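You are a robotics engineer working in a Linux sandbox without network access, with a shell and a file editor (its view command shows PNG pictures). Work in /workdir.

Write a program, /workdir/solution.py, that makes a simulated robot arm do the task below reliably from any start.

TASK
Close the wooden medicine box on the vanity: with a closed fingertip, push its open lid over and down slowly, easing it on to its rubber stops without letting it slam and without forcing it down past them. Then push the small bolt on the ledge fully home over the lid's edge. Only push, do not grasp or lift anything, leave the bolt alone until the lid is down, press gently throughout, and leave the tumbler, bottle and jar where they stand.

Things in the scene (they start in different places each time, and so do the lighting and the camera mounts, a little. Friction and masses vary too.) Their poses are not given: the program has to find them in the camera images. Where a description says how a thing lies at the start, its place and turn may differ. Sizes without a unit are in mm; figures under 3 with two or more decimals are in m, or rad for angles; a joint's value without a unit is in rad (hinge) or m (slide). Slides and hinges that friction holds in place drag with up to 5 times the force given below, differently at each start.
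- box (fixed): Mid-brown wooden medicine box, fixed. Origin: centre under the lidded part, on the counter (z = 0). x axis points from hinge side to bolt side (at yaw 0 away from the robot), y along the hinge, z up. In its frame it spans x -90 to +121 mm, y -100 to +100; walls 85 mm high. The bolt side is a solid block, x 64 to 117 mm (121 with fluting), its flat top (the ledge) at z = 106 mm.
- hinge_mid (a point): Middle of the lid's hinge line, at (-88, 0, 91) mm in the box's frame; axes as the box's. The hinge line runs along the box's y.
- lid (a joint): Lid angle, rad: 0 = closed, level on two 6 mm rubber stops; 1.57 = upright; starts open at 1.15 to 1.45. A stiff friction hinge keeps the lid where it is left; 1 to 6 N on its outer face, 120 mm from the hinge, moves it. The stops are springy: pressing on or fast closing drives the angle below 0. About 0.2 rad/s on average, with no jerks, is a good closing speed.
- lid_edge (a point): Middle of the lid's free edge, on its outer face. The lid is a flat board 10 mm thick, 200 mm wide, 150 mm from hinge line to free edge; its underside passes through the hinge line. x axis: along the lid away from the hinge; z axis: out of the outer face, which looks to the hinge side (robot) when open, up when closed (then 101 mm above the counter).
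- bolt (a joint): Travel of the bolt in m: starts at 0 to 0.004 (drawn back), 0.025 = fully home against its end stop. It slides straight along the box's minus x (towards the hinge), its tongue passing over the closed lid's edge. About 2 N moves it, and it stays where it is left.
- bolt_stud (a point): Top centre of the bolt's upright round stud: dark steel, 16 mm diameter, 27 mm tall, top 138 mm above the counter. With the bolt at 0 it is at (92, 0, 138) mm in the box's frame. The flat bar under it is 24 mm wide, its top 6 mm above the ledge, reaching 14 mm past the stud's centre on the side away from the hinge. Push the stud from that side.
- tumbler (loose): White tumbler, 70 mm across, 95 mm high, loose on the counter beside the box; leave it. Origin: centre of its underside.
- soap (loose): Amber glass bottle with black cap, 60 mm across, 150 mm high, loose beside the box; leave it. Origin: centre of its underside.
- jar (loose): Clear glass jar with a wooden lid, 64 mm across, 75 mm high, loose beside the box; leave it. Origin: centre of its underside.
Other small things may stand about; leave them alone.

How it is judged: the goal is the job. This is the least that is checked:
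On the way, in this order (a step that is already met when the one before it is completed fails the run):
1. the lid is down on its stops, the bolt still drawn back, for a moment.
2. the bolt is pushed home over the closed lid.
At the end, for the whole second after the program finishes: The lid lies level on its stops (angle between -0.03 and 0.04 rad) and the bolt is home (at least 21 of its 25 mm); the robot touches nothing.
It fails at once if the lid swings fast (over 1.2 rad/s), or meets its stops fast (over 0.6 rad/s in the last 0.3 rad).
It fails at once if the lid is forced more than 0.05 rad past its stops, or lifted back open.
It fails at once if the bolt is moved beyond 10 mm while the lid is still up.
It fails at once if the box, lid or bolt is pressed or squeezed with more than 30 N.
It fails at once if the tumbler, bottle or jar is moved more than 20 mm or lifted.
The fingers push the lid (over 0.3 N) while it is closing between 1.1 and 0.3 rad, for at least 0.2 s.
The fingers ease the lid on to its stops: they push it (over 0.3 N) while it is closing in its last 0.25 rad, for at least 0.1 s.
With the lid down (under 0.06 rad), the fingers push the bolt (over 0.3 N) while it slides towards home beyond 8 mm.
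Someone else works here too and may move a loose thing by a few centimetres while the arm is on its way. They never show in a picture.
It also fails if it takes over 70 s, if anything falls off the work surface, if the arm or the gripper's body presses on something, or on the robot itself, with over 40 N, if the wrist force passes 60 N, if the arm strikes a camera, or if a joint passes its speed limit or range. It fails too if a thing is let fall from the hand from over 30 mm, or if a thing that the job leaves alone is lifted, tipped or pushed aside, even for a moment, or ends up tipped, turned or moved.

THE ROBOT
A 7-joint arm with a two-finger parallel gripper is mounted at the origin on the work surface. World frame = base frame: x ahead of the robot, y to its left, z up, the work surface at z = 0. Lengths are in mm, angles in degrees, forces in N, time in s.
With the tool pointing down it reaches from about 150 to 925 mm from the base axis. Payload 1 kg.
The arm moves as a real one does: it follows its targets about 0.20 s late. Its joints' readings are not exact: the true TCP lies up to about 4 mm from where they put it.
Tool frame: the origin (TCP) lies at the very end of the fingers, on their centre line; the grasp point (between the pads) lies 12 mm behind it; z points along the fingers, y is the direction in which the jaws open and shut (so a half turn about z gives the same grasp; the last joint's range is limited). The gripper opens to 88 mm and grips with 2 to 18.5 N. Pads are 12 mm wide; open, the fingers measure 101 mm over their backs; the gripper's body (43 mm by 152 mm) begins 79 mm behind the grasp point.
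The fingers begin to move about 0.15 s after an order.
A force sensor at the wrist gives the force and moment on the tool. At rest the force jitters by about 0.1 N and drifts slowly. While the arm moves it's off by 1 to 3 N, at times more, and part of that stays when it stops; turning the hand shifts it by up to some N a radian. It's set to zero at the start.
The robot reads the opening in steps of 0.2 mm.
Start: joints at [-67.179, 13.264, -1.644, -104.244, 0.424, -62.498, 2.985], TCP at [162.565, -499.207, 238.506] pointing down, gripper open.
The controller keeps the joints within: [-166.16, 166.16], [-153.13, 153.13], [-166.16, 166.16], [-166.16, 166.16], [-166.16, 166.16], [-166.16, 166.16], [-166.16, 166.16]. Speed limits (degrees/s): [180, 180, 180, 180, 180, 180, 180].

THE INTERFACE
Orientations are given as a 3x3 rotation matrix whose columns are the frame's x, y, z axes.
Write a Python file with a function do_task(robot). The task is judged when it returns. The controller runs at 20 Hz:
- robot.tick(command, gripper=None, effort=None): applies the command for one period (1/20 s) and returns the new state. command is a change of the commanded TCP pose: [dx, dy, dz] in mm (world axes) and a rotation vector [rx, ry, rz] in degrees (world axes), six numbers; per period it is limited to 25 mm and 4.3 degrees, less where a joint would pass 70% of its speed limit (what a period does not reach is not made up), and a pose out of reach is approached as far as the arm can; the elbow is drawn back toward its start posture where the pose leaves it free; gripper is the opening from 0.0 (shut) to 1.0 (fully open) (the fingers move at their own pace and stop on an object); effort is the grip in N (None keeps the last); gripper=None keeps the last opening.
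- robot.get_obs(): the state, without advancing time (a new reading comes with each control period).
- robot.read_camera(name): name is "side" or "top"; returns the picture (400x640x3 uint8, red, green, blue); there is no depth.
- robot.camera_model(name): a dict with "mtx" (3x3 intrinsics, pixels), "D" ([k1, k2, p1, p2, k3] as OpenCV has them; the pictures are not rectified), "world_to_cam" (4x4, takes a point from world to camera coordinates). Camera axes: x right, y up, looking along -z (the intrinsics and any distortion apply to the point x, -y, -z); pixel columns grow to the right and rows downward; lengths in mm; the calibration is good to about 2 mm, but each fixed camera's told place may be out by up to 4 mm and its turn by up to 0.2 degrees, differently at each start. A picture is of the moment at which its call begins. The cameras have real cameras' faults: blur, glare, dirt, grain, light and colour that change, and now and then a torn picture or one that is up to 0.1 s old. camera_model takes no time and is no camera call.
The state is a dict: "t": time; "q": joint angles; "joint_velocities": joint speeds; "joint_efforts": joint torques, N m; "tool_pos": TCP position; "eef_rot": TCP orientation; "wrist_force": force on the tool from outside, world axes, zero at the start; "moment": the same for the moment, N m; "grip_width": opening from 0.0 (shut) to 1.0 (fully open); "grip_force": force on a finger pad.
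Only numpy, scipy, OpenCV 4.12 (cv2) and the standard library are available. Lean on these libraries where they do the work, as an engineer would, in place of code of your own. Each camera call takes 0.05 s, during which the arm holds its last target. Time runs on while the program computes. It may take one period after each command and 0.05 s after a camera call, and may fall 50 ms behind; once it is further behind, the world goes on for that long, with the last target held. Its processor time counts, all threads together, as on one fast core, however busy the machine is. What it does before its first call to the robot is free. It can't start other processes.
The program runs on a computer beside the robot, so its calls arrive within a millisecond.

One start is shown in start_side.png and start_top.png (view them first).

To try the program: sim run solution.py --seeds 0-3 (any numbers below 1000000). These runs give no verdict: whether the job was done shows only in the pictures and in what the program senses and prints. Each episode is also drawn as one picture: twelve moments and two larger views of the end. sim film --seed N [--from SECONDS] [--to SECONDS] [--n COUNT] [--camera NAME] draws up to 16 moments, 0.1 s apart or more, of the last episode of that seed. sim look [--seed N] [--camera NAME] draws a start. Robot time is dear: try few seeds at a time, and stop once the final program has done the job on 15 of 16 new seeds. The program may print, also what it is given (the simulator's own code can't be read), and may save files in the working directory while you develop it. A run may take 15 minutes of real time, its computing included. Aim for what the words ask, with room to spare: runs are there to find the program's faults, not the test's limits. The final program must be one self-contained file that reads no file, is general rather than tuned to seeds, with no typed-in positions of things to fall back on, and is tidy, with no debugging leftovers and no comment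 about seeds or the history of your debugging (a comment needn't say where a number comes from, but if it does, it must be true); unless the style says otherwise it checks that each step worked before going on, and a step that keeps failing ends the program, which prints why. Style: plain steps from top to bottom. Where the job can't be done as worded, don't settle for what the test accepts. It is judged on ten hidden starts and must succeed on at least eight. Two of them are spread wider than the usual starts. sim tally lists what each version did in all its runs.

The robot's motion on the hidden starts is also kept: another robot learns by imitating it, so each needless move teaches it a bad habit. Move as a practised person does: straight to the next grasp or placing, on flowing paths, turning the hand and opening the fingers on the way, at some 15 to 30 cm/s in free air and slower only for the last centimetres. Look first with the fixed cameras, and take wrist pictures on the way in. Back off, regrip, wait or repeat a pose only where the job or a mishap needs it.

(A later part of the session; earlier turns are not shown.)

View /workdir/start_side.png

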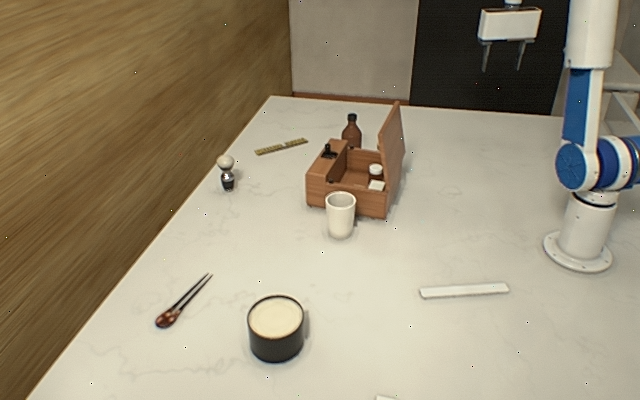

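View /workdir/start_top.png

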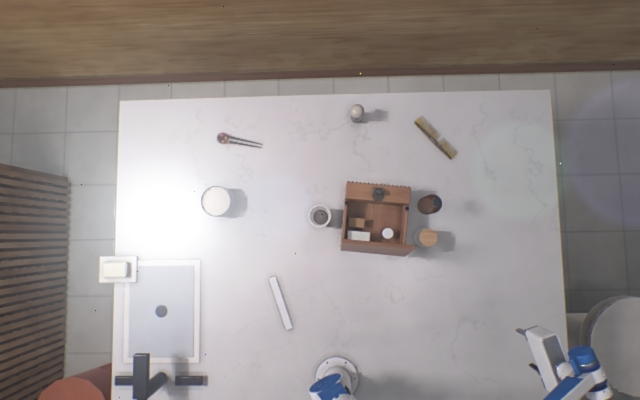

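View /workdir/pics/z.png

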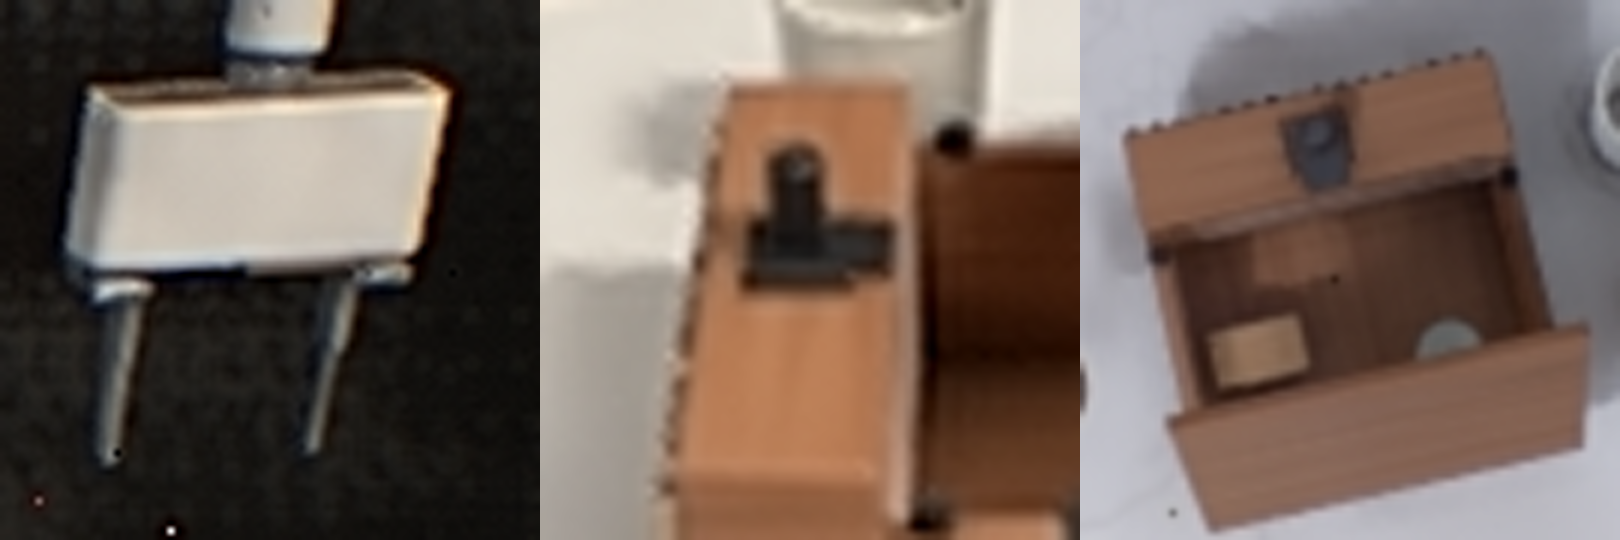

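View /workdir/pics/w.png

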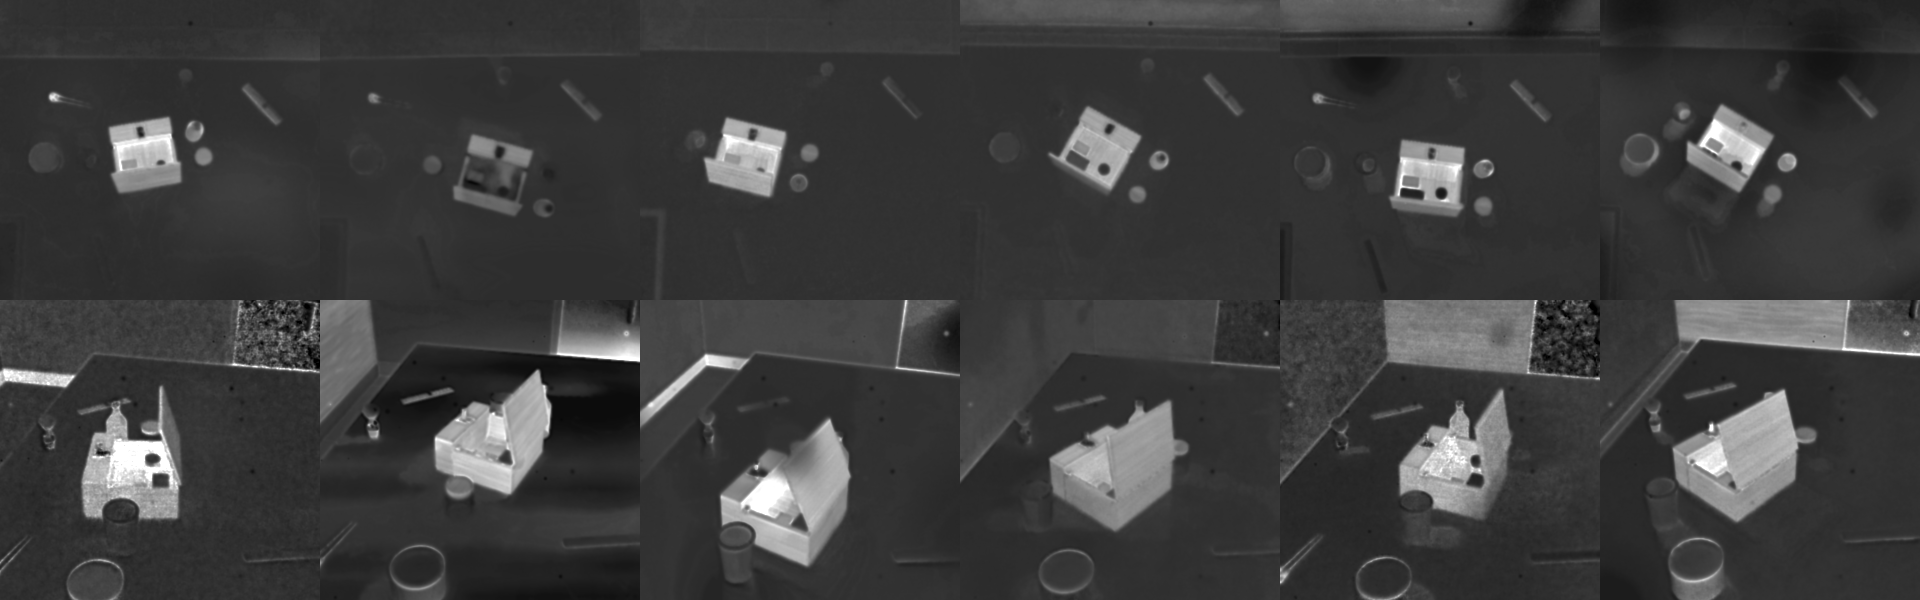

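```bash
cd /workdir; cat > per.py <<'E'
import itertools

import cv2
import numpy as np
from scipy.ndimage import map_coordinates
from scipy.optimize import least_squares
from scipy.spatial.transform import Rotation

cv2.setNumThreads(1)

# The box in its own frame (mm).
HINGE = np.array([-88.0, 0.0, 91.0])
LID_LENGTH, LID_THICKNESS, HALF_WIDTH = 150.0, 10.0, 100.0
LEDGE_Z = 106.0


def cuboid(xs, zs):
    return np.array(list(itertools.product(xs, (-HALF_WIDTH, HALF_WIDTH), zs)), float)


WALLS = cuboid((-90, 64), (0, 85))
BLOCK = cuboid((64, 119), (0, LEDGE_Z))
LID = cuboid((0, LID_LENGTH), (0, LID_THICKNESS))


def yaw_matrix(yaw):
    c, s = np.cos(yaw), np.sin(yaw)
    return np.array([[c, -s, 0], [s, c, 0], [0, 0, 1]])


def lid_to_box(points, angle):
    c, s = np.cos(angle), np.sin(angle)
    return HINGE + np.asarray(points) @ np.array([[c, 0, -s], [0, 1, 0], [s, 0, c]]).T


def box_to_world(points, pose):
    """pose is (x, y, yaw, lid angle)."""
    return np.asarray(points) @ yaw_matrix(pose[2]).T + [pose[0], pose[1], 0]


def box_corners(pose):
    return box_to_world(np.vstack([WALLS, BLOCK, lid_to_box(LID, pose[3])]), pose)


class View:
    """One camera's picture, with a map of how much redder than the counter each pixel is."""

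    def __init__(self, robot, name, frames=3):
        model = robot.camera_model(name)
        self.mtx, self.dist = np.array(model["mtx"], float), np.array(model["D"], float)
        self.extrinsic = np.diag([1.0, -1, -1]) @ np.array(model["world_to_cam"])[:3]
        a, b, c = (robot.read_camera(name) for _ in range(3))
        median = np.maximum(np.minimum(a, b), np.minimum(np.maximum(a, b), c))
        self.picture = cv2.GaussianBlur(median.astype(np.float32), (0, 0), 0.8)
        red, green = self.picture[..., 0] + 8, self.picture[..., 1] + 8
        counter = self.plan_view(np.dstack([red, green]), 0, 20)
        ratio = np.median(counter[..., 0] / counter[..., 1])
        self.tint = np.log(red / green / ratio)
        self.redness = (red - ratio * green) / np.median(counter[..., 1])

    def project(self, points):
        p = points @ self.extrinsic[:, :3].T + self.extrinsic[:, 3]
        x, y = p[:, 0] / p[:, 2], p[:, 1] / p[:, 2]
        k1, k2, p1, p2, k3 = self.dist
        r2 = x * x + y * y
        radial = 1 + r2 * (k1 + r2 * (k2 + r2 * k3))
        u = x * radial + 2 * p1 * x * y + p2 * (r2 + 2 * x * x)
        v = y * radial + 2 * p2 * x * y + p1 * (r2 + 2 * y * y)
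        return np.column_stack([u, v]) @ self.mtx[:2, :2].T + self.mtx[:2, 2]

    def plan_view(self, image, height, cell):
        """The image resampled on a level grid over the arm's workspace; rows are x, columns y."""
        x, y = np.meshgrid(np.arange(*SEARCH_X, cell), np.arange(*SEARCH_Y, cell), indexing="ij")
        pixels = self.project(np.column_stack([x.ravel(), y.ravel(), np.full(x.size, height)]))
        return cv2.remap(image, pixels.reshape(*x.shape, 2).astype(np.float32), None,
                         cv2.INTER_LINEAR, borderMode=cv2.BORDER_REPLICATE)


SEARCH_X, SEARCH_Y = (150, 950), (-500, 500)


def rough_poses(top):
    """Find the box's reddish square from above; its four turns are the candidates."""
    cell, half = 7.0, 20
    wood = np.clip(top.plan_view(top.tint, 100, cell) / 0.15, 0, 1)
    grid = np.mgrid[-half:half + 1, -half:half + 1] * cell
    best = (-np.inf,)
    for yaw in np.radians(np.arange(-45, 45, 5)):
        local = np.tensordot(yaw_matrix(yaw)[:2, :2].T, grid, 1)
        rim = np.abs(local).max(axis=0) - 104
        inside, outside = rim < 0, (rim > 4) & (rim < 30)
        template = inside / inside.sum() - outside / outside.sum()
        _, score, _, (col, row) = cv2.minMaxLoc(cv2.filter2D(wood, -1, template.astype(np.float32)))
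        best = max(best, (score, SEARCH_X[0] + row * cell, SEARCH_Y[0] + col * cell, yaw))
    _, x, y, yaw = best
    turns = yaw + np.array([0, 0.5, -0.5, 1]) * np.pi
    return [np.array([x - 13 * np.cos(t), y - 13 * np.sin(t), t, 1.3]) for t in turns]


def outline(view, pose):
    """Points on the box's outline, as weights on its 24 corners, with outward picture normals."""
    pixels = view.project(box_corners(pose))
    weights, normals, hulls = [], [], []
    for part in range(3):
        hull = 8 * part + cv2.convexHull(pixels[8 * part:8 * part + 8].astype(np.float32),
                                         returnPoints=False).ravel()
        sides = pixels[np.roll(hull, -1)] - pixels[hull]
        lengths = np.linalg.norm(sides, axis=1)
        out = sides[:, ::-1] * [1, -1] / lengths[:, None]
        hulls.append((out, np.sum(out * pixels[hull], axis=1)))
        for a, b, length, normal in zip(hull, np.roll(hull, -1), lengths, out):
            along = np.arange(2.5, length - 2, 2.5) / length
            weights.append(np.outer(1 - along, np.eye(24)[a]) + np.outer(along, np.eye(24)[b]))
            normals.append(np.tile(normal, (len(along), 1)))
    weights, normals = np.vstack(weights), np.vstack(normals)
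    clear = np.ones(len(weights), bool)
    for gap in (0.7, 2.5):
        beyond = weights @ pixels + gap * normals
        for out, offsets in hulls:
            clear &= (beyond @ out.T - offsets).max(axis=1) > 0
    return weights[clear], normals[clear]


def find_edges(view, points, normals, reach):
    """Offset along each normal (pixels) of the steepest fall from wood to counter, and its size."""
    steps = np.arange(-reach - 1, reach + 1.01, 0.5)
    samples = points[:, None] + steps[:, None] * normals[:, None]
    profile = map_coordinates(view.redness, [samples[..., 1], samples[..., 0]], order=1, mode="nearest")
    fall = profile[:, :-4] - profile[:, 4:]
    peak = np.clip(fall.argmax(axis=1), 1, fall.shape[1] - 2)
    before, size, after = (fall[np.arange(len(fall)), peak + k] for k in (-1, 0, 1))
    fraction = np.clip(0.5 * (after - before) / np.maximum(2 * size - before - after, 1e-6), -1, 1)
    return steps[peak + 2] + 0.5 * fraction, size


def fit_box(views, pose, reaches):
    """Fit the outline to all views. Returns the pose and the share of the outline that matches."""
    params = np.concatenate([pose, np.zeros(2 * len(views))])

    def predict(p, k, weights):
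        return views[k].project(weights @ box_corners(p)) + p[4 + 2 * k:6 + 2 * k]

    for reach in reaches:
        found, total = [], 0
        for k, view in enumerate(views):
            weights, normals = outline(view, params)
            points = predict(params, k, weights)
            offsets, sizes = find_edges(view, points, normals, reach)
            strong = sizes > 0.015
            total += len(points)
            found.append((weights[strong], normals[strong], (np.sum(points * normals, axis=1) + offsets)[strong]))

        def residuals(p):
            misfit = [np.sum(predict(p, k, w) * n, axis=1) - edge for k, (w, n, edge) in enumerate(found)]
            return np.concatenate(misfit + [p[4:] * 0.5])

        fit = least_squares(residuals, params, loss="cauchy", f_scale=reach / 4,
                            x_scale=[3, 3, 0.03, 0.03] + [1] * (2 * len(views)), max_nfev=6)
        params = fit.x
    return params, np.sum(np.abs(fit.fun[:-2 * len(views)]) < 1) / total
E
cat > ev.py <<'E'
import pickle,glob,time,sys
from per import *
class Rb:
    def __init__(s,d): s.d=d;s.i=0
    def camera_model(s,n): return s.d[n+'_m']
    def read_camera(s,n): s.i+=1; return s.d[n][s.i%3]
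T=[]
for f in sorted(glob.glob('data/s*.pkl')):
    r=Rb(pickle.load(open(f,'rb')));t=time.process_time()
    V=[View(r,'top'),View(r,'side')]
    c=rough_poses(V[0]);t1=time.process_time()-t
    F=[fit_box(V,p,(10,5)) for p in c]
    p,s=fit_box(V,max(F,key=lambda a:a[1])[0][:4],(5,3,3))
    t=time.process_time()-t
    pt,_=fit_box(V[:1],p[:4],(4,3));ps,_=fit_box(V[1:],p[:4],(4,3))
    np.set_printoptions(precision=2,suppress=True,linewidth=200)
    print(f[5:8],p,round(s,2),np.array([a[1] for a in F]),'top-side',(pt-ps)[:4],'%.2f %.2f'%(t1,t))
    row=[]
    for k,v in enumerate(V):
        w,n=outline(v,p);P=v.project(w@box_corners(p))+p[4+2*k:6+2*k]
        c0=((P.min(0)+P.max(0))/2).astype(int)-75
        im=cv2.resize(v.picture[c0[1]:c0[1]+150,c0[0]:c0[0]+150,::-1].astype('u1'),None,fx=3,fy=3,interpolation=cv2.INTER_CUBIC)
        st=v.project(box_to_world([[90,0,138]],p))+p[4+2*k:6+2*k]
        for q in np.vstack([P,st]): cv2.circle(im,tuple(np.round((q-c0+.5)*3-.5).astype(int)),1,(0,255,0),-1)
        row.append(im)
    T.append(np.vstack(row))
cv2.imwrite('pics/fit.png',np.hstack([T[i] for i in (0,4,11,15)]))
E
OMP_NUM_THREADS=1 python3 ev.py
```

View /workdir/pics/fit.png

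```text
s00 [ 540.36 -176.01   -0.8     1.21   -3.33   -2.5     2.08    4.4 ] 0.59 [0.88 0.54 0.49 0.61] top-side [ 3.87 12.47  0.   -0.04] 0.03 0.10
s01 [546.58 -28.6    0.2    1.25 -11.37   2.99   0.53   6.12] 0.9 [0.67 0.43 0.44 0.63] top-side [-7.22  9.53  0.   -0.97] 0.02 0.10
s02 [ 509.02 -124.3    -0.52    1.27   -4.46    0.59    0.33    3.06] 0.66 [0.91 0.5  0.42 0.57] top-side [-5.23 30.49 -0.01 -0.03] 0.02 0.10
s03 [ 468.36 -176.35    0.17    1.43    0.36    0.81    2.07   -1.78] 0.7 [0.67 0.36 0.42 0.64] top-side [ 3.28 44.82  0.03  0.03] 0.02 0.10
s04 [606.82  26.85   0.2    1.28  -5.98   9.16   8.59   7.23] 0.84 [0.77 0.35 0.41 0.48] top-side [ 3.37  0.13 -0.14 -0.15] 0.02 0.11
s05 [543.99 103.75  -0.21   1.41   1.75   4.4   -0.81   8.23] 0.72 [0.92 0.49 0.43 0.58] top-side [-5.2   4.01 -0.02 -0.  ] 0.02 0.10
s06 [631.32 -77.45   0.01   1.41  -9.07   3.6    1.27   5.51] 0.88 [0.9  0.5  0.44 0.6 ] top-side [ 7.3  -1.03  0.01  0.53] 0.02 0.10
s07 [582.73 174.32  -0.21   1.31  -6.94   4.34   1.99   7.43] 0.83 [0.78 0.44 0.36 0.5 ] top-side [-6.47  7.98  0.03  0.02] 0.02 0.10
s08 [554.18 108.22   0.55   1.39  -5.39   0.7    0.65   2.79] 0.87 [0.86 0.43 0.42 0.57] top-side [-1.31  8.21  0.01 -0.  ] 0.02 0.10
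s09 [637.99  41.24   0.75   1.44  -6.49   2.43   1.36   7.49] 0.86 [0.81 0.39 0.45 0.47] top-side [ 6.75 -7.05  0.03  0.02] 0.02 0.10
s10 [511.36  28.99   0.01   1.44  -7.12   0.86  -0.42   6.76] 0.87 [0.9  0.48 0.4  0.62] top-side [-0.98 -6.48 -0.   -0.02] 0.02 0.10
s11 [516.74 -67.63  -0.28   1.36   2.     5.83  -1.86   5.94] 0.65 [0.83 0.33 0.37 0.56] top-side [-11.65   7.57   0.02  -0.01] 0.02 0.09
s12 [625.63  39.1   -0.49   1.27   0.85   0.11   0.16   6.56] 0.52 [0.93 0.46 0.5  0.57] top-side [24.81 -6.2   0.05 -0.14] 0.02 0.09
s13 [560.69 -18.53  -0.03   1.27  -0.38   1.74   1.04   6.29] 0.64 [0.84 0.39 0.31 0.54] top-side [-1.68  5.56  0.04 -0.04] 0.02 0.09
s14 [ 607.51 -172.34   -0.24    1.28   -5.4     2.55   -0.44    7.09] 0.48 [0.89 0.43 0.44 0.55] top-side [ 1.2  13.44  0.01 -0.  ] 0.02 0.09
s15 [552.14 155.99  -0.21   1.14  -3.7    0.53   0.63   4.33] 0.7 [0.87 0.49 0.4  0.54] top-side [-3.99 16.92 -0.02 -0.05] 0.02 0.09
s16 [567.53 -73.25   0.14   1.42  -3.2   -1.47   0.65  -0.07] 0.2 [0.78 0.39 0.39 0.61] top-side [-5.8  12.67  0.06 -0.13] 0.02 0.09
s17 [549.03 -78.56  -0.09   1.41  -1.06   4.04   0.19   4.27] 0.7 [0.89 0.5  0.45 0.6 ] top-side [23.52  6.09  0.   -0.66] 0.02 0.10
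s18 [580.26  48.32  -0.49   1.45  -6.99   0.02   3.43   9.23] 0.83 [0.84 0.58 0.52 0.5 ] top-side [7.52 5.91 0.04 0.05] 0.02 0.10
s19 [590.29 167.04  -0.46   1.38  -5.    -0.08   5.47   6.23] 0.74 [0.86 0.47 0.42 0.54] top-side [10.99 -0.81  0.05  0.01] 0.02 0.09
s20 [561.09  -5.67  -0.24   1.17  -4.04   1.26  -0.06   1.52] 0.66 [0.85 0.38 0.45 0.55] top-side [134.45   6.3    0.     0.09] 0.02 0.09
s21 [514.11 -22.55  -0.15   1.36  -2.36   1.45   0.48   7.79] 0.64 [0.86 0.4  0.28 0.56] top-side [-2.22  0.22  0.01  0.  ] 0.02 0.09
s22 [ 574.28 -106.85    0.35    1.21   -5.75    1.87    0.49    3.75] 0.9 [0.88 0.46 0.47 0.64] top-side [-0.43 24.9  -0.    0.  ] 0.02 0.09
s23 [581.19  70.82  -0.51   1.22  -2.76  -0.64   0.9    5.33] 0.69 [0.96 0.5  0.51 0.63] top-side [-31.18  -0.44  -0.03  -0.01] 0.02 0.09
```

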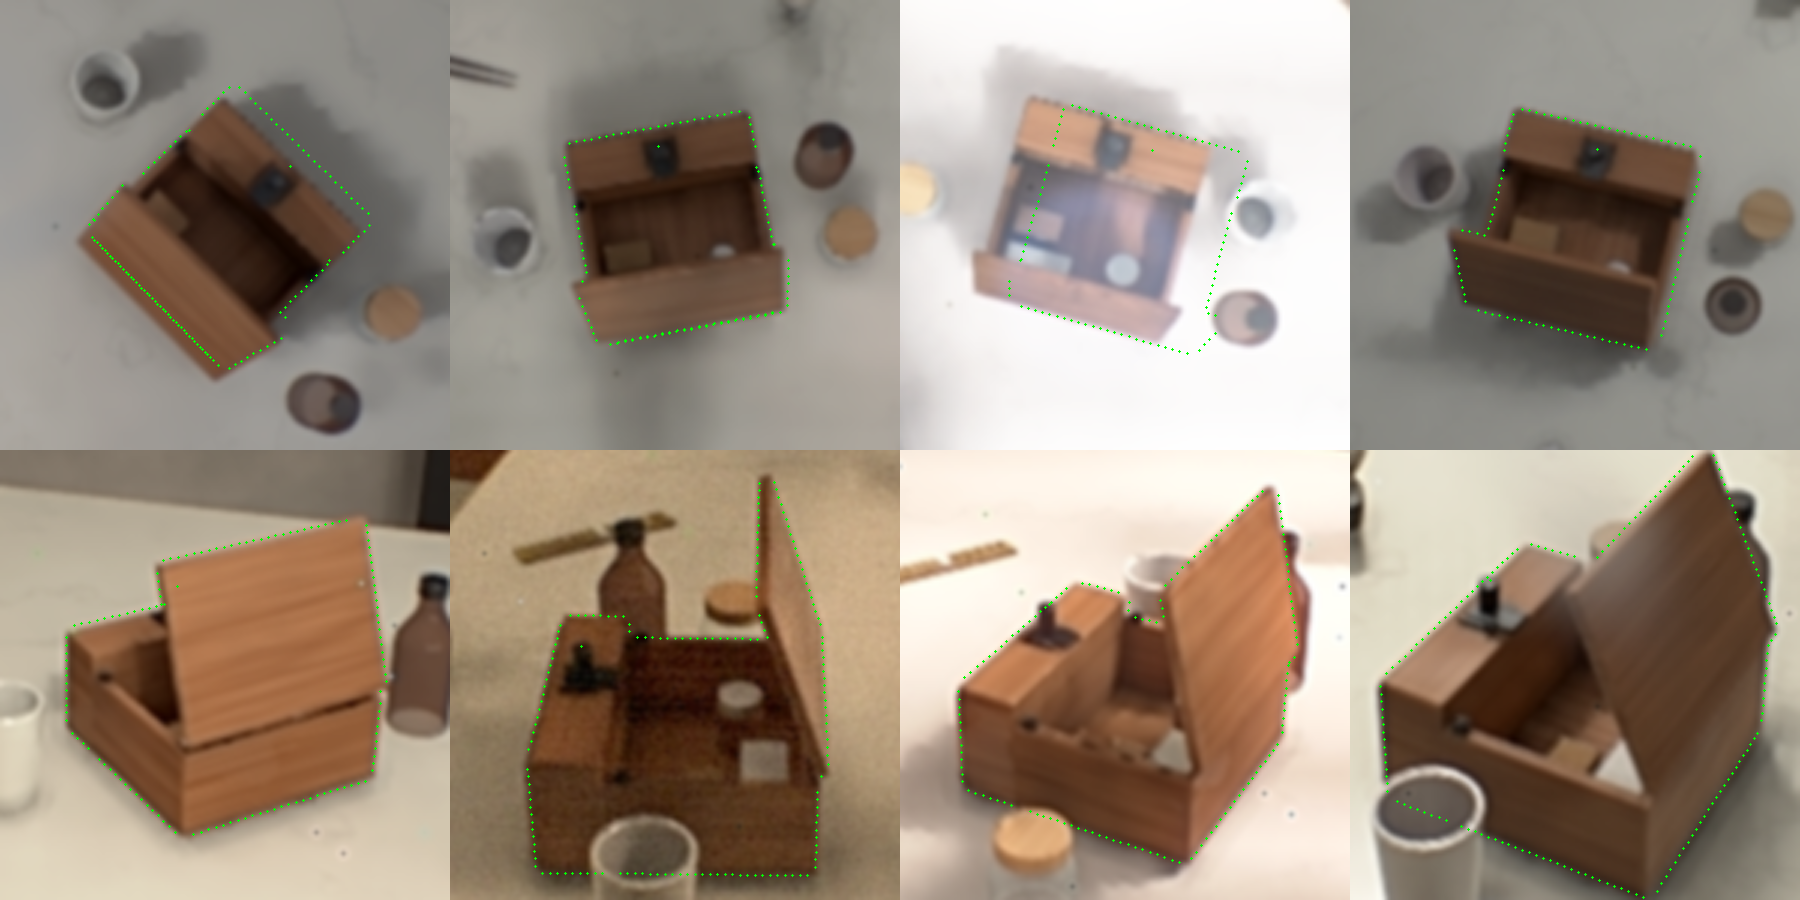

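```bash
cd /workdir; python3 - <<'E'
s=open('per.py').read()
i=s.index('def fit_box')
s=s[:i]+'''def fit_box(views, pose, reaches):
    """Fit the outline to all views. Returns the pose and the share of the outline that matches.

    Each view also gets a small shift in pixels, which takes up its camera's mounting error."""
    params = np.concatenate([pose, np.zeros(2 * len(views))])[:4 + 2 * len(views)]
    prior = np.eye(len(params))[4:]
    for reach in reaches:
        slopes, offsets, sizes = [], [], []
        for k, view in enumerate(views):
            weights, normals = outline(view, params)

            def predict(p):
                return view.project(weights @ box_corners(p)) + p[4 + 2 * k:6 + 2 * k]

            slopes.append(approx_fprime(params, lambda p: np.sum(predict(p) * normals, axis=1), 1e-4))
            offset, size = find_edges(view, predict(params), normals, reach)
            offsets.append(offset)
            sizes.append(size)
        slopes, offsets, strong = np.vstack(slopes), np.concatenate(offsets), np.concatenate(sizes) > 0.015
        misfit = np.zeros(len(offsets))
        for _ in range(6):
            trust = strong / np.sqrt(1 + (misfit / (0.2 * reach)) ** 2)
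            step = np.linalg.lstsq(np.vstack([slopes * trust[:, None], prior]),
                                   np.concatenate([offsets * trust, -params[4:]]), rcond=None)[0]
            misfit = offsets - slopes @ step
        params = params + step
    return params, np.mean(strong & (np.abs(misfit) < 1))
'''
s=s.replace('import least_squares','import approx_fprime')
open('per.py','w').write(s)
E
sed -i 's/\[0\]\[:4\],(5,3,3)/[0],(5,3,3)/; s/(10,5)/(10,7,4)/' ev.py; OMP_NUM_THREADS=1 python3 ev.py
```

View /workdir/pics/fit.png

```text
s00 [ 535.12 -162.5    -0.8     1.18   -2.2    -0.4     1.25    1.01] 0.72 [0.74 0.45 0.45 0.46] top-side [ 2.56 19.3   0.    0.01] 0.03 0.08
s01 [540.84  -3.82   0.21   1.24  -3.19   1.01   0.13   0.32] 0.67 [0.74 0.34 0.45 0.52] top-side [-3.96 23.47 -0.    0.01] 0.03 0.07
s02 [ 507.1  -117.29   -0.51    1.32   -1.22    0.13    0.37    1.01] 0.72 [0.74 0.45 0.38 0.6 ] top-side [-1.57  7.95 -0.   -0.07] 0.02 0.07
s03 [ 465.3  -179.44    0.17    1.44   -0.56   -0.49    0.68   -1.19] 0.67 [0.69 0.39 0.43 0.49] top-side [5.23 9.21 0.03 0.03] 0.02 0.07
s04 [581.85  42.78   0.19   1.26  -0.82   1.03  -0.43   2.56] 0.74 [0.77 0.32 0.39 0.41] top-side [-4.94  7.71 -0.   -0.01] 0.02 0.07
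s05 [541.16 124.6   -0.2    1.41  -3.24   0.58  -0.14   1.36] 0.72 [0.76 0.48 0.35 0.57] top-side [-3.02 16.12 -0.01 -0.01] 0.02 0.07
s06 [622.01 -54.99   0.01   1.4   -1.75   0.68  -0.21   0.65] 0.75 [0.77 0.44 0.47 0.55] top-side [-4.69 15.53 -0.   -0.01] 0.02 0.06
s07 [573.4  187.13  -0.2    1.31  -2.26   1.29  -0.65   2.25] 0.69 [0.73 0.46 0.35 0.5 ] top-side [-5.74 11.51 -0.01  0.  ] 0.02 0.07
s08 [551.86 116.91   0.55   1.38  -2.43   0.17   0.5   -0.03] 0.83 [0.85 0.38 0.36 0.56] top-side [ 0.26 12.59  0.    0.01] 0.02 0.07
s09 [637.44  68.65   0.74   1.41  -4.62  -4.84   4.08  -0.09] 0.63 [0.66 0.41 0.39 0.54] top-side [ 0.4   7.69 -0.    0.02] 0.02 0.07
s10 [509.26  46.73   0.01   1.44  -1.4    0.34  -0.05   1.52] 0.79 [0.81 0.29 0.4  0.61] top-side [-1.68  8.36 -0.01 -0.01] 0.02 0.07
s11 [513.84 -41.2   -0.28   1.37  -1.46   1.4   -0.57  -0.85] 0.65 [0.68 0.36 0.37 0.54] top-side [-8.81 13.55  0.   -0.02] 0.02 0.06
s12 [618.58  59.64  -0.48   1.3   -2.82   1.02  -0.28   0.7 ] 0.57 [0.65 0.43 0.37 0.55] top-side [-7.   20.2  -0.02 -0.01] 0.02 0.07
s13 [554.11   6.37  -0.02   1.26  -1.38  -0.46   0.72   1.08] 0.72 [0.75 0.37 0.32 0.54] top-side [ 2.5  13.67 -0.01  0.01] 0.02 0.06
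s14 [ 598.71 -135.45   -0.22    1.27   -2.47    1.14   -0.5    -0.56] 0.73 [0.69 0.44 0.48 0.52] top-side [-8.1  23.98 -0.01 -0.01] 0.02 0.06
s15 [550.8  162.99  -0.21   1.15  -2.72  -0.39   0.6    1.79] 0.67 [0.7  0.49 0.31 0.54] top-side [ 1.29 13.21 -0.   -0.01] 0.02 0.07
s16 [509.57 -77.18   0.13   1.4   -1.15   1.08  -0.19  -0.64] 0.66 [0.67 0.31 0.31 0.56] top-side [-2.39  9.98  0.05  0.05] 0.02 0.06
s17 [542.2  -53.55  -0.08   1.39  -2.15   0.88  -0.36  -0.4 ] 0.76 [0.79 0.47 0.42 0.51] top-side [-7.32 23.25 -0.01 -0.01] 0.02 0.07
s18 [568.76  70.74  -0.49   1.44  -1.43  -0.51   0.69   1.84] 0.56 [0.55 0.52 0.51 0.5 ] top-side [11.49  3.95  0.01  0.12] 0.02 0.07
s19 [574.34 178.23  -0.47   1.36  -4.11   1.28  -0.31   0.81] 0.7 [0.72 0.51 0.5  0.56] top-side [-6.66 20.63 -0.   -0.01] 0.02 0.07
s20 [559.24  -2.4   -0.23   1.16  -2.03   1.02  -0.38   0.89] 0.63 [0.65 0.44 0.38 0.54] top-side [-6.68 17.52 -0.01 -0.06] 0.02 0.06
s21 [510.48   5.74  -0.13   1.35  -1.69  -1.04   1.04   1.72] 0.73 [0.73 0.28 0.33 0.54] top-side [ 5.32 10.46 -0.02 -0.  ] 0.02 0.06
s22 [569.71 -91.77   0.34   1.2   -1.05   0.44   0.2    0.35] 0.85 [0.87 0.37 0.43 0.6 ] top-side [-1.67 10.13  0.    0.01] 0.02 0.07
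s23 [577.98  77.27  -0.52   1.23  -2.39   0.54  -0.05   1.25] 0.73 [0.75 0.5  0.5  0.6 ] top-side [-3.48 14.53 -0.    0.01] 0.02 0.07
```

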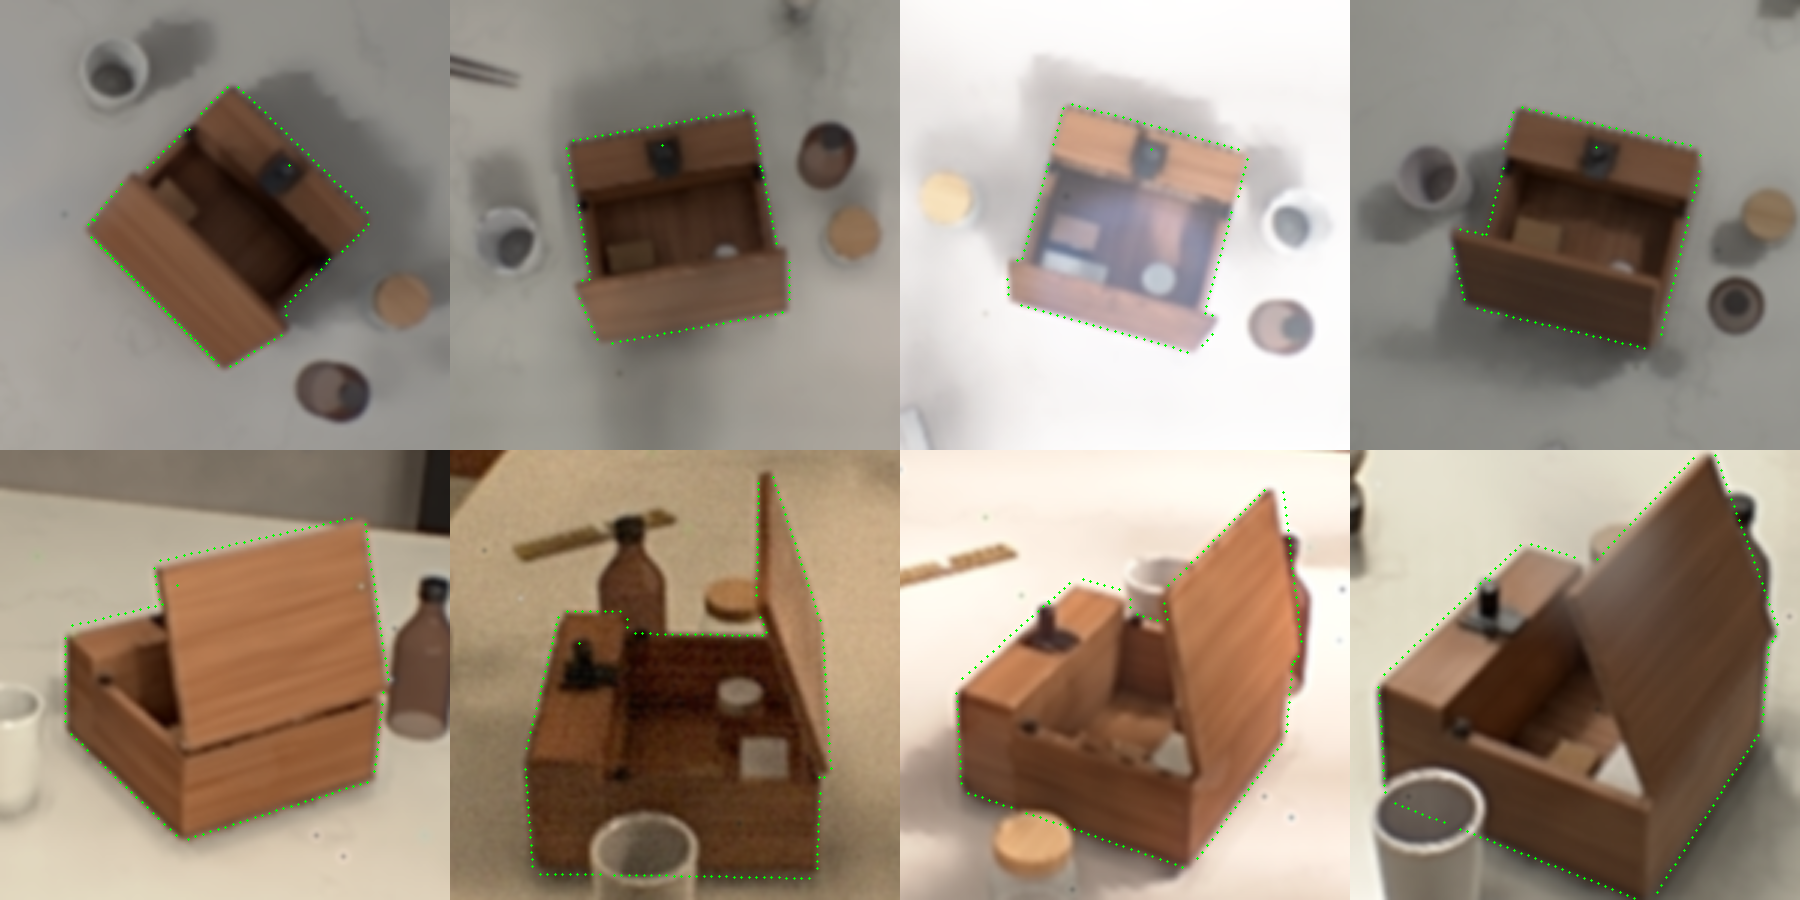

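```bash
cd /workdir; python3 - <<'E'
s=open('per.py').read()
i=s.index('def fit_box')
s=s[:i]+'''def fit_box(views, pose, reaches):
    """Fit the outline to all views. Returns the pose and the share of the outline that matches.

    Each view also gets three small terms in pixels: a shift for its camera's mounting error,
    and a shrinkage for the bright counter bleeding over the box's edges."""
    params = np.concatenate([pose, np.zeros(3 * len(views))])[:4 + 3 * len(views)]
    prior = np.eye(len(params))[4:] * np.tile([1.5, 1.5, 0.5], len(views))[:, None]
    for reach in reaches:
        slopes, offsets, sizes = [], [], []
        for k, view in enumerate(views):
            weights, normals = outline(view, params)

            def predict(p):
                du, dv, shrink = p[4 + 3 * k:7 + 3 * k]
                return view.project(weights @ box_corners(p)) + [du, dv] - shrink * normals

            slopes.append(approx_fprime(params, lambda p: np.sum(predict(p) * normals, axis=1), 1e-4))
            offset, size = find_edges(view, predict(params), normals, reach)
            offsets.append(offset)
            sizes.append(size)
        slopes, offsets, strong = np.vstack(slopes), np.concatenate(offsets), np.concatenate(sizes) > 0.015
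        misfit = np.zeros(len(offsets))
        for _ in range(6):
            trust = strong / np.sqrt(1 + (misfit / (0.2 * reach)) ** 2)
            step = np.linalg.lstsq(np.vstack([slopes * trust[:, None], prior]),
                                   np.concatenate([offsets * trust, -prior @ params]), rcond=None)[0]
            misfit = offsets - slopes @ step
        params = params + step
    return params, np.mean(strong & (np.abs(misfit) < 1))
'''
open('per.py','w').write(s)
E
sed -i 's/p\[4+2\*k:6+2\*k\]/p[4+3*k:6+3*k]/g' ev.py; OMP_NUM_THREADS=1 python3 ev.py
```

```text
s00 [ 532.58 -154.74   -0.8     1.2    -0.12   -0.85    0.51    0.79    0.29    1.18] 0.96 [0.97 0.51 0.53 0.46] top-side [ 4.99 -0.34 -0.   -0.  ] 0.03 0.08
s01 [538.46   2.51   0.2    1.22  -1.15   0.52   0.61  -0.07  -1.14   1.08] 0.97 [0.97 0.5  0.53 0.66] top-side [-3.05 10.47  0.01  0.01] 0.03 0.08
s02 [ 505.79 -111.6    -0.52    1.27    0.3     0.09    0.36   -0.14    0.57    1.19] 0.92 [0.92 0.49 0.55 0.61] top-side [-0.23 -4.08  0.    0.  ] 0.02 0.07
s03 [ 465.4  -178.99    0.18    1.45   -0.51   -0.58    0.78    0.59   -0.66    0.74] 0.87 [0.87 0.39 0.55 0.66] top-side [ 3.63  4.97  0.01 -0.01] 0.02 0.07
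s04 [579.81  46.75   0.18   1.25   0.38   0.8    0.6   -0.5    0.55   0.92] 0.89 [0.9  0.4  0.42 0.55] top-side [-3.74 -2.64  0.    0.  ] 0.02 0.07
s05 [538.6  133.57  -0.21   1.39  -0.5    0.1    0.6    0.17  -0.36   1.48] 0.95 [0.95 0.48 0.49 0.58] top-side [-0.63  3.93 -0.   -0.  ] 0.03 0.08
s06 [620.31 -50.91   0.     1.39  -0.49   0.26   0.42   0.07  -0.58   0.95] 0.91 [0.91 0.49 0.46 0.63] top-side [-1.65  4.8   0.01  0.  ] 0.02 0.07
s07 [570.94 196.76  -0.21   1.29  -0.51   0.44   0.93  -0.17  -0.35   1.34] 0.89 [0.89 0.42 0.51 0.53] top-side [-2.65  2.17 -0.01  0.  ] 0.02 0.08
s08 [550.8  121.07   0.56   1.39  -1.01  -0.26   0.35   0.22  -0.88   0.71] 0.86 [0.87 0.45 0.49 0.53] top-side [ 0.42  6.89 -0.01 -0.  ] 0.02 0.07
s09 [626.99  76.32   0.76   1.44  -2.2   -1.05   5.19   0.96  -1.56   1.6 ] 0.8 [0.82 0.58 0.68 0.51] top-side [ 3.23 -5.35 -0.02 -0.01] 0.02 0.08
s10 [507.4   52.36   0.     1.42   0.28  -0.1    0.37   0.03   0.61   0.9 ] 0.92 [0.92 0.39 0.35 0.61] top-side [ 0.74 -2.44 -0.    0.  ] 0.02 0.08
s11 [512.73 -37.2   -0.28   1.34  -0.46   1.39   0.46  -0.9   -0.83   1.16] 0.85 [0.86 0.46 0.5  0.61] top-side [-7.76  5.1   0.    0.  ] 0.02 0.08
s12 [615.53  68.41  -0.47   1.26  -0.27   0.55   0.54  -0.19  -0.51   1.54] 0.93 [0.93 0.46 0.5  0.59] top-side [-3.05  3.41 -0.   -0.  ] 0.02 0.08
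s13 [553.61   8.88  -0.03   1.26  -0.57  -0.74   0.46   0.83  -0.27   0.99] 0.85 [0.85 0.47 0.27 0.58] top-side [4.23 4.45 0.01 0.02] 0.02 0.08
s14 [ 596.91 -129.32   -0.24    1.25   -0.71    0.7     0.3    -0.19   -1.24    1.41] 0.93 [0.94 0.55 0.53 0.56] top-side [-4.53  8.38  0.01 -0.01] 0.02 0.07
s15 [548.8  170.71  -0.22   1.14  -0.47  -0.69   0.69   0.63  -0.05   1.21] 0.87 [0.88 0.47 0.46 0.56] top-side [ 3.25  3.02 -0.    0.01] 0.02 0.08
s16 [508.94 -75.69   0.13   1.39  -0.68   0.75   0.23  -0.29  -0.77   0.11] 0.69 [0.68 0.55 0.5  0.63] top-side [-2.85  7.62  0.05  0.04] 0.03 0.08
s17 [541.53 -50.57  -0.1    1.39  -1.23   0.79   0.37  -0.29  -1.83   1.02] 0.91 [0.91 0.53 0.49 0.66] top-side [-5.52 13.05  0.01 -0.01] 0.02 0.08
s18 [564.72  79.12  -0.49   1.43   0.4   -0.33   0.99   0.33   0.67   1.39] 0.86 [0.75 0.61 0.57 0.56] top-side [ 0.53 -1.6  -0.   -0.01] 0.02 0.07
s19 [572.17 187.62  -0.47   1.35  -1.52   0.29   0.56   0.13  -1.31   1.36] 0.92 [0.83 0.55 0.48 0.48] top-side [-2.46  9.52 -0.   -0.01] 0.02 0.08
s20 [557.96   4.14  -0.26   1.16  -0.37   0.68   0.57  -0.31  -0.59   1.27] 0.9 [0.91 0.42 0.39 0.55] top-side [-3.84  3.88  0.    0.01] 0.02 0.07
s21 [509.4   10.21  -0.15   1.34  -0.41  -1.35   0.16   1.23   0.04   1.2 ] 0.88 [0.88 0.56 0.48 0.54] top-side [7.16 2.66 0.01 0.01] 0.02 0.08
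s22 [568.81 -89.56   0.35   1.21  -0.46   0.15   0.42  -0.13   0.02   0.55] 0.88 [0.91 0.55 0.67 0.65] top-side [-2.08  5.49 -0.02 -0.01] 0.02 0.07
s23 [575.64  85.35  -0.52   1.23   0.05  -0.06   0.49   0.18   0.18   1.41] 0.96 [0.96 0.52 0.5  0.64] top-side [ 0.5  -0.18 -0.    0.  ] 0.02 0.07
```

```bash
cd /workdir; sed -i 's/for i in (0,4,11,15)/for i in map(int,sys.argv[1:] or (0,))/' ev.py; cat >> ev.py <<'E'
E
sed -i 's/        row.append(im)/        row.append(im)\n        if k==0: row.append(cv2.cvtColor(cv2.resize(np.clip(v.redness[c0[1]:c0[1]+150,c0[0]:c0[0]+150]*600+40,0,255).astype("u1"),None,fx=3,fy=3),8))/' ev.py;  OMP_NUM_THREADS=1 python3 ev.py 9 16 3 18 >/dev/null
```

View /workdir/pics/fit.png

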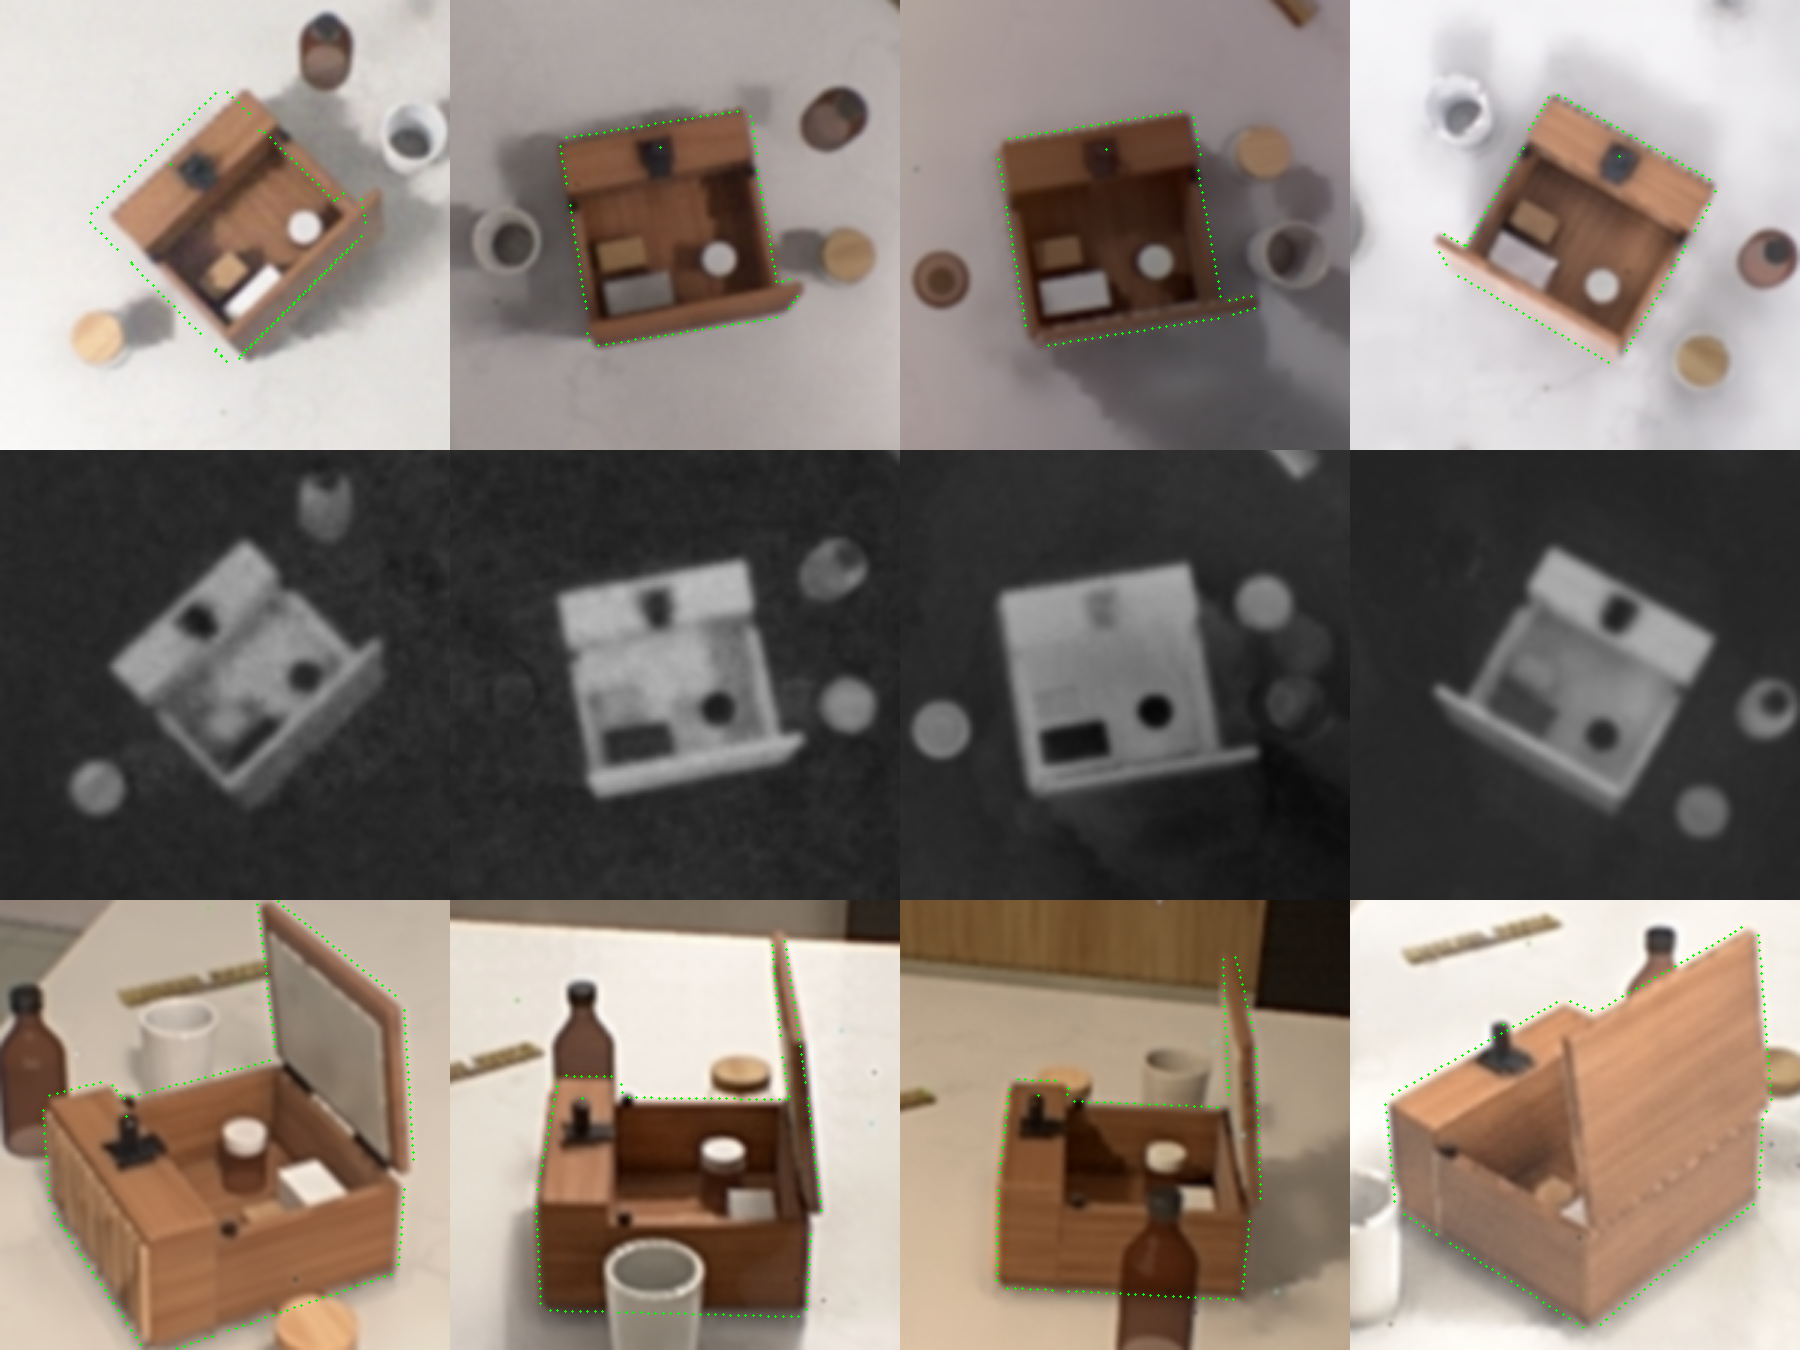

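```bash
cd /workdir; cat > ev2.py <<'E'
import pickle,glob,time,sys
import per
from per import *
class Rb:
    def __init__(s,d): s.d=d;s.i=0
    def camera_model(s,n): return s.d[n+'_m']
    def read_camera(s,n): s.i+=1; return s.d[n][s.i%3]
np.set_printoptions(precision=2,suppress=True,linewidth=200)
D=[[View(Rb(pickle.load(open(f,'rb'))),n) for n in('top','side')] for f in sorted(glob.glob('data/s*.pkl'))]
for V in D:
    for v in V: v.r0=v.redness
feats={'red':lambda v:v.r0,'tint.15':lambda v:np.clip(v.tint,0,.15),'tint.25':lambda v:np.clip(v.tint,0,.25),'tint.4':lambda v:np.clip(v.tint,0,.4),
 'redclip':lambda v:np.clip(v.r0,0,.12),
 'mix':lambda v:np.clip(v.tint,0,.25)-.3*np.log(v.picture[...,2]+8)}
def use(V,n):
    for v in V: v.redness=feats[n](v)
for fine in feats:
    R=[]
    for V in D:
        use(V,'tint.25')
        F=sorted([fit_box(V,p,(10,7,4)) for p in rough_poses(V[0])[:3]],key=lambda a:-a[1])
        use(V,fine)
        p,s=fit_box(V,F[0][0],(3,2,2))
        pt,_=fit_box(V[:1],np.r_[p[:4],p[4:7]],(3,2));ps,_=fit_box(V[1:],np.r_[p[:4],p[7:]],(3,2))
        R.append([s,F[0][1],F[0][1]-F[1][1],*((pt-ps)[:4]*[1,1,100,100]),*p[4:]])
    R=np.array(R);print(fine,'\n',R.mean(0),'\n',R.std(0),'\n',R.min(0),'\n',R.max(0))
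E
OMP_NUM_THREADS=1 python3 ev2.py
```

```text
red 
 [ 0.89  0.88  0.35 -0.73  4.51  0.04  0.02 -0.45  0.08  0.7   0.08 -0.41  1.12] 
 [0.04 0.04 0.08 3.91 5.04 0.78 0.76 0.54 0.68 0.94 0.52 0.64 0.33] 
 [ 0.81  0.81  0.11 -8.15 -3.88 -2.3  -1.14 -1.97 -1.3   0.15 -0.92 -1.73  0.27] 
 [ 0.96  0.97  0.45  7.3  15.75  1.27  1.84  0.36  1.31  5.15  1.15  0.56  1.62]
tint.15 
 [ 0.86  0.88  0.35  0.1   2.27  0.19 -0.12 -0.24 -0.02  0.17  0.1  -0.19  0.67] 
 [0.05 0.04 0.08 4.01 4.3  1.26 1.26 0.45 0.67 0.7  0.5  0.59 0.37] 
 [ 0.75  0.81  0.11 -6.65 -5.68 -2.18 -2.64 -1.07 -1.34 -0.44 -0.83 -1.5  -0.21] 
 [ 0.95  0.97  0.45  7.66 10.91  4.79  1.96  0.67  1.19  3.29  1.14  0.79  1.19]
tint.25 
 [ 0.89  0.88  0.35 -0.05  2.71  0.06 -0.19 -0.32 -0.03  0.78  0.12 -0.24  1.32] 
 [0.04 0.04 0.08 3.83 4.72 0.95 1.33 0.53 0.66 0.91 0.5  0.63 0.34] 
 [ 0.8   0.81  0.11 -7.19 -5.93 -2.12 -2.8  -1.61 -1.29  0.15 -0.88 -1.57  0.7 ] 
 [ 0.97  0.97  0.45  7.28 12.86  2.48  2.55  0.49  1.28  5.    1.1   0.82  1.86]
tint.4 
 [ 0.86  0.88  0.35  0.09  2.41  0.01 -0.21 -0.26 -0.04  0.94  0.11 -0.16  1.53] 
 [0.05 0.04 0.08 3.9  5.05 1.07 1.43 0.53 0.66 0.87 0.51 0.61 0.32] 
 [ 0.77  0.81  0.11 -7.21 -6.87 -2.4  -3.28 -1.53 -1.33  0.35 -0.84 -1.42  0.81] 
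 [ 0.99  0.97  0.45  7.33 12.28  3.36  2.92  0.6   1.23  4.96  1.13  0.91  2.18]
redclip 
 [ 0.87  0.88  0.35 -0.29  4.66  0.24 -0.83 -0.47  0.02  0.31  0.12 -0.45  0.75] 
 [0.05 0.04 0.08 4.18 4.79 1.27 5.69 0.51 0.69 0.89 0.53 0.62 0.44] 
 [  0.74   0.81   0.11  -7.5   -4.03  -2.22 -27.7   -1.86  -1.37  -0.37  -0.82  -1.77  -0.44] 
 [ 0.94  0.97  0.45  7.83 14.97  5.19  2.43  0.32  1.18  4.4   1.2   0.55  1.53]
mix 
 [ 0.87  0.88  0.35  0.73  1.71  0.15  0.33 -0.22 -0.08  0.78  0.14 -0.1   1.29] 
 [0.05 0.04 0.08 4.43 4.9  1.29 1.71 0.5  0.67 0.89 0.51 0.61 0.32] 
 [ 0.79  0.81  0.11 -6.85 -7.51 -2.94 -2.38 -1.39 -1.41  0.22 -0.84 -1.42  0.67] 
 [ 0.98  0.97  0.45  8.83 10.57  3.49  4.81  0.61  1.21  4.84  1.14  0.94  1.78]
```

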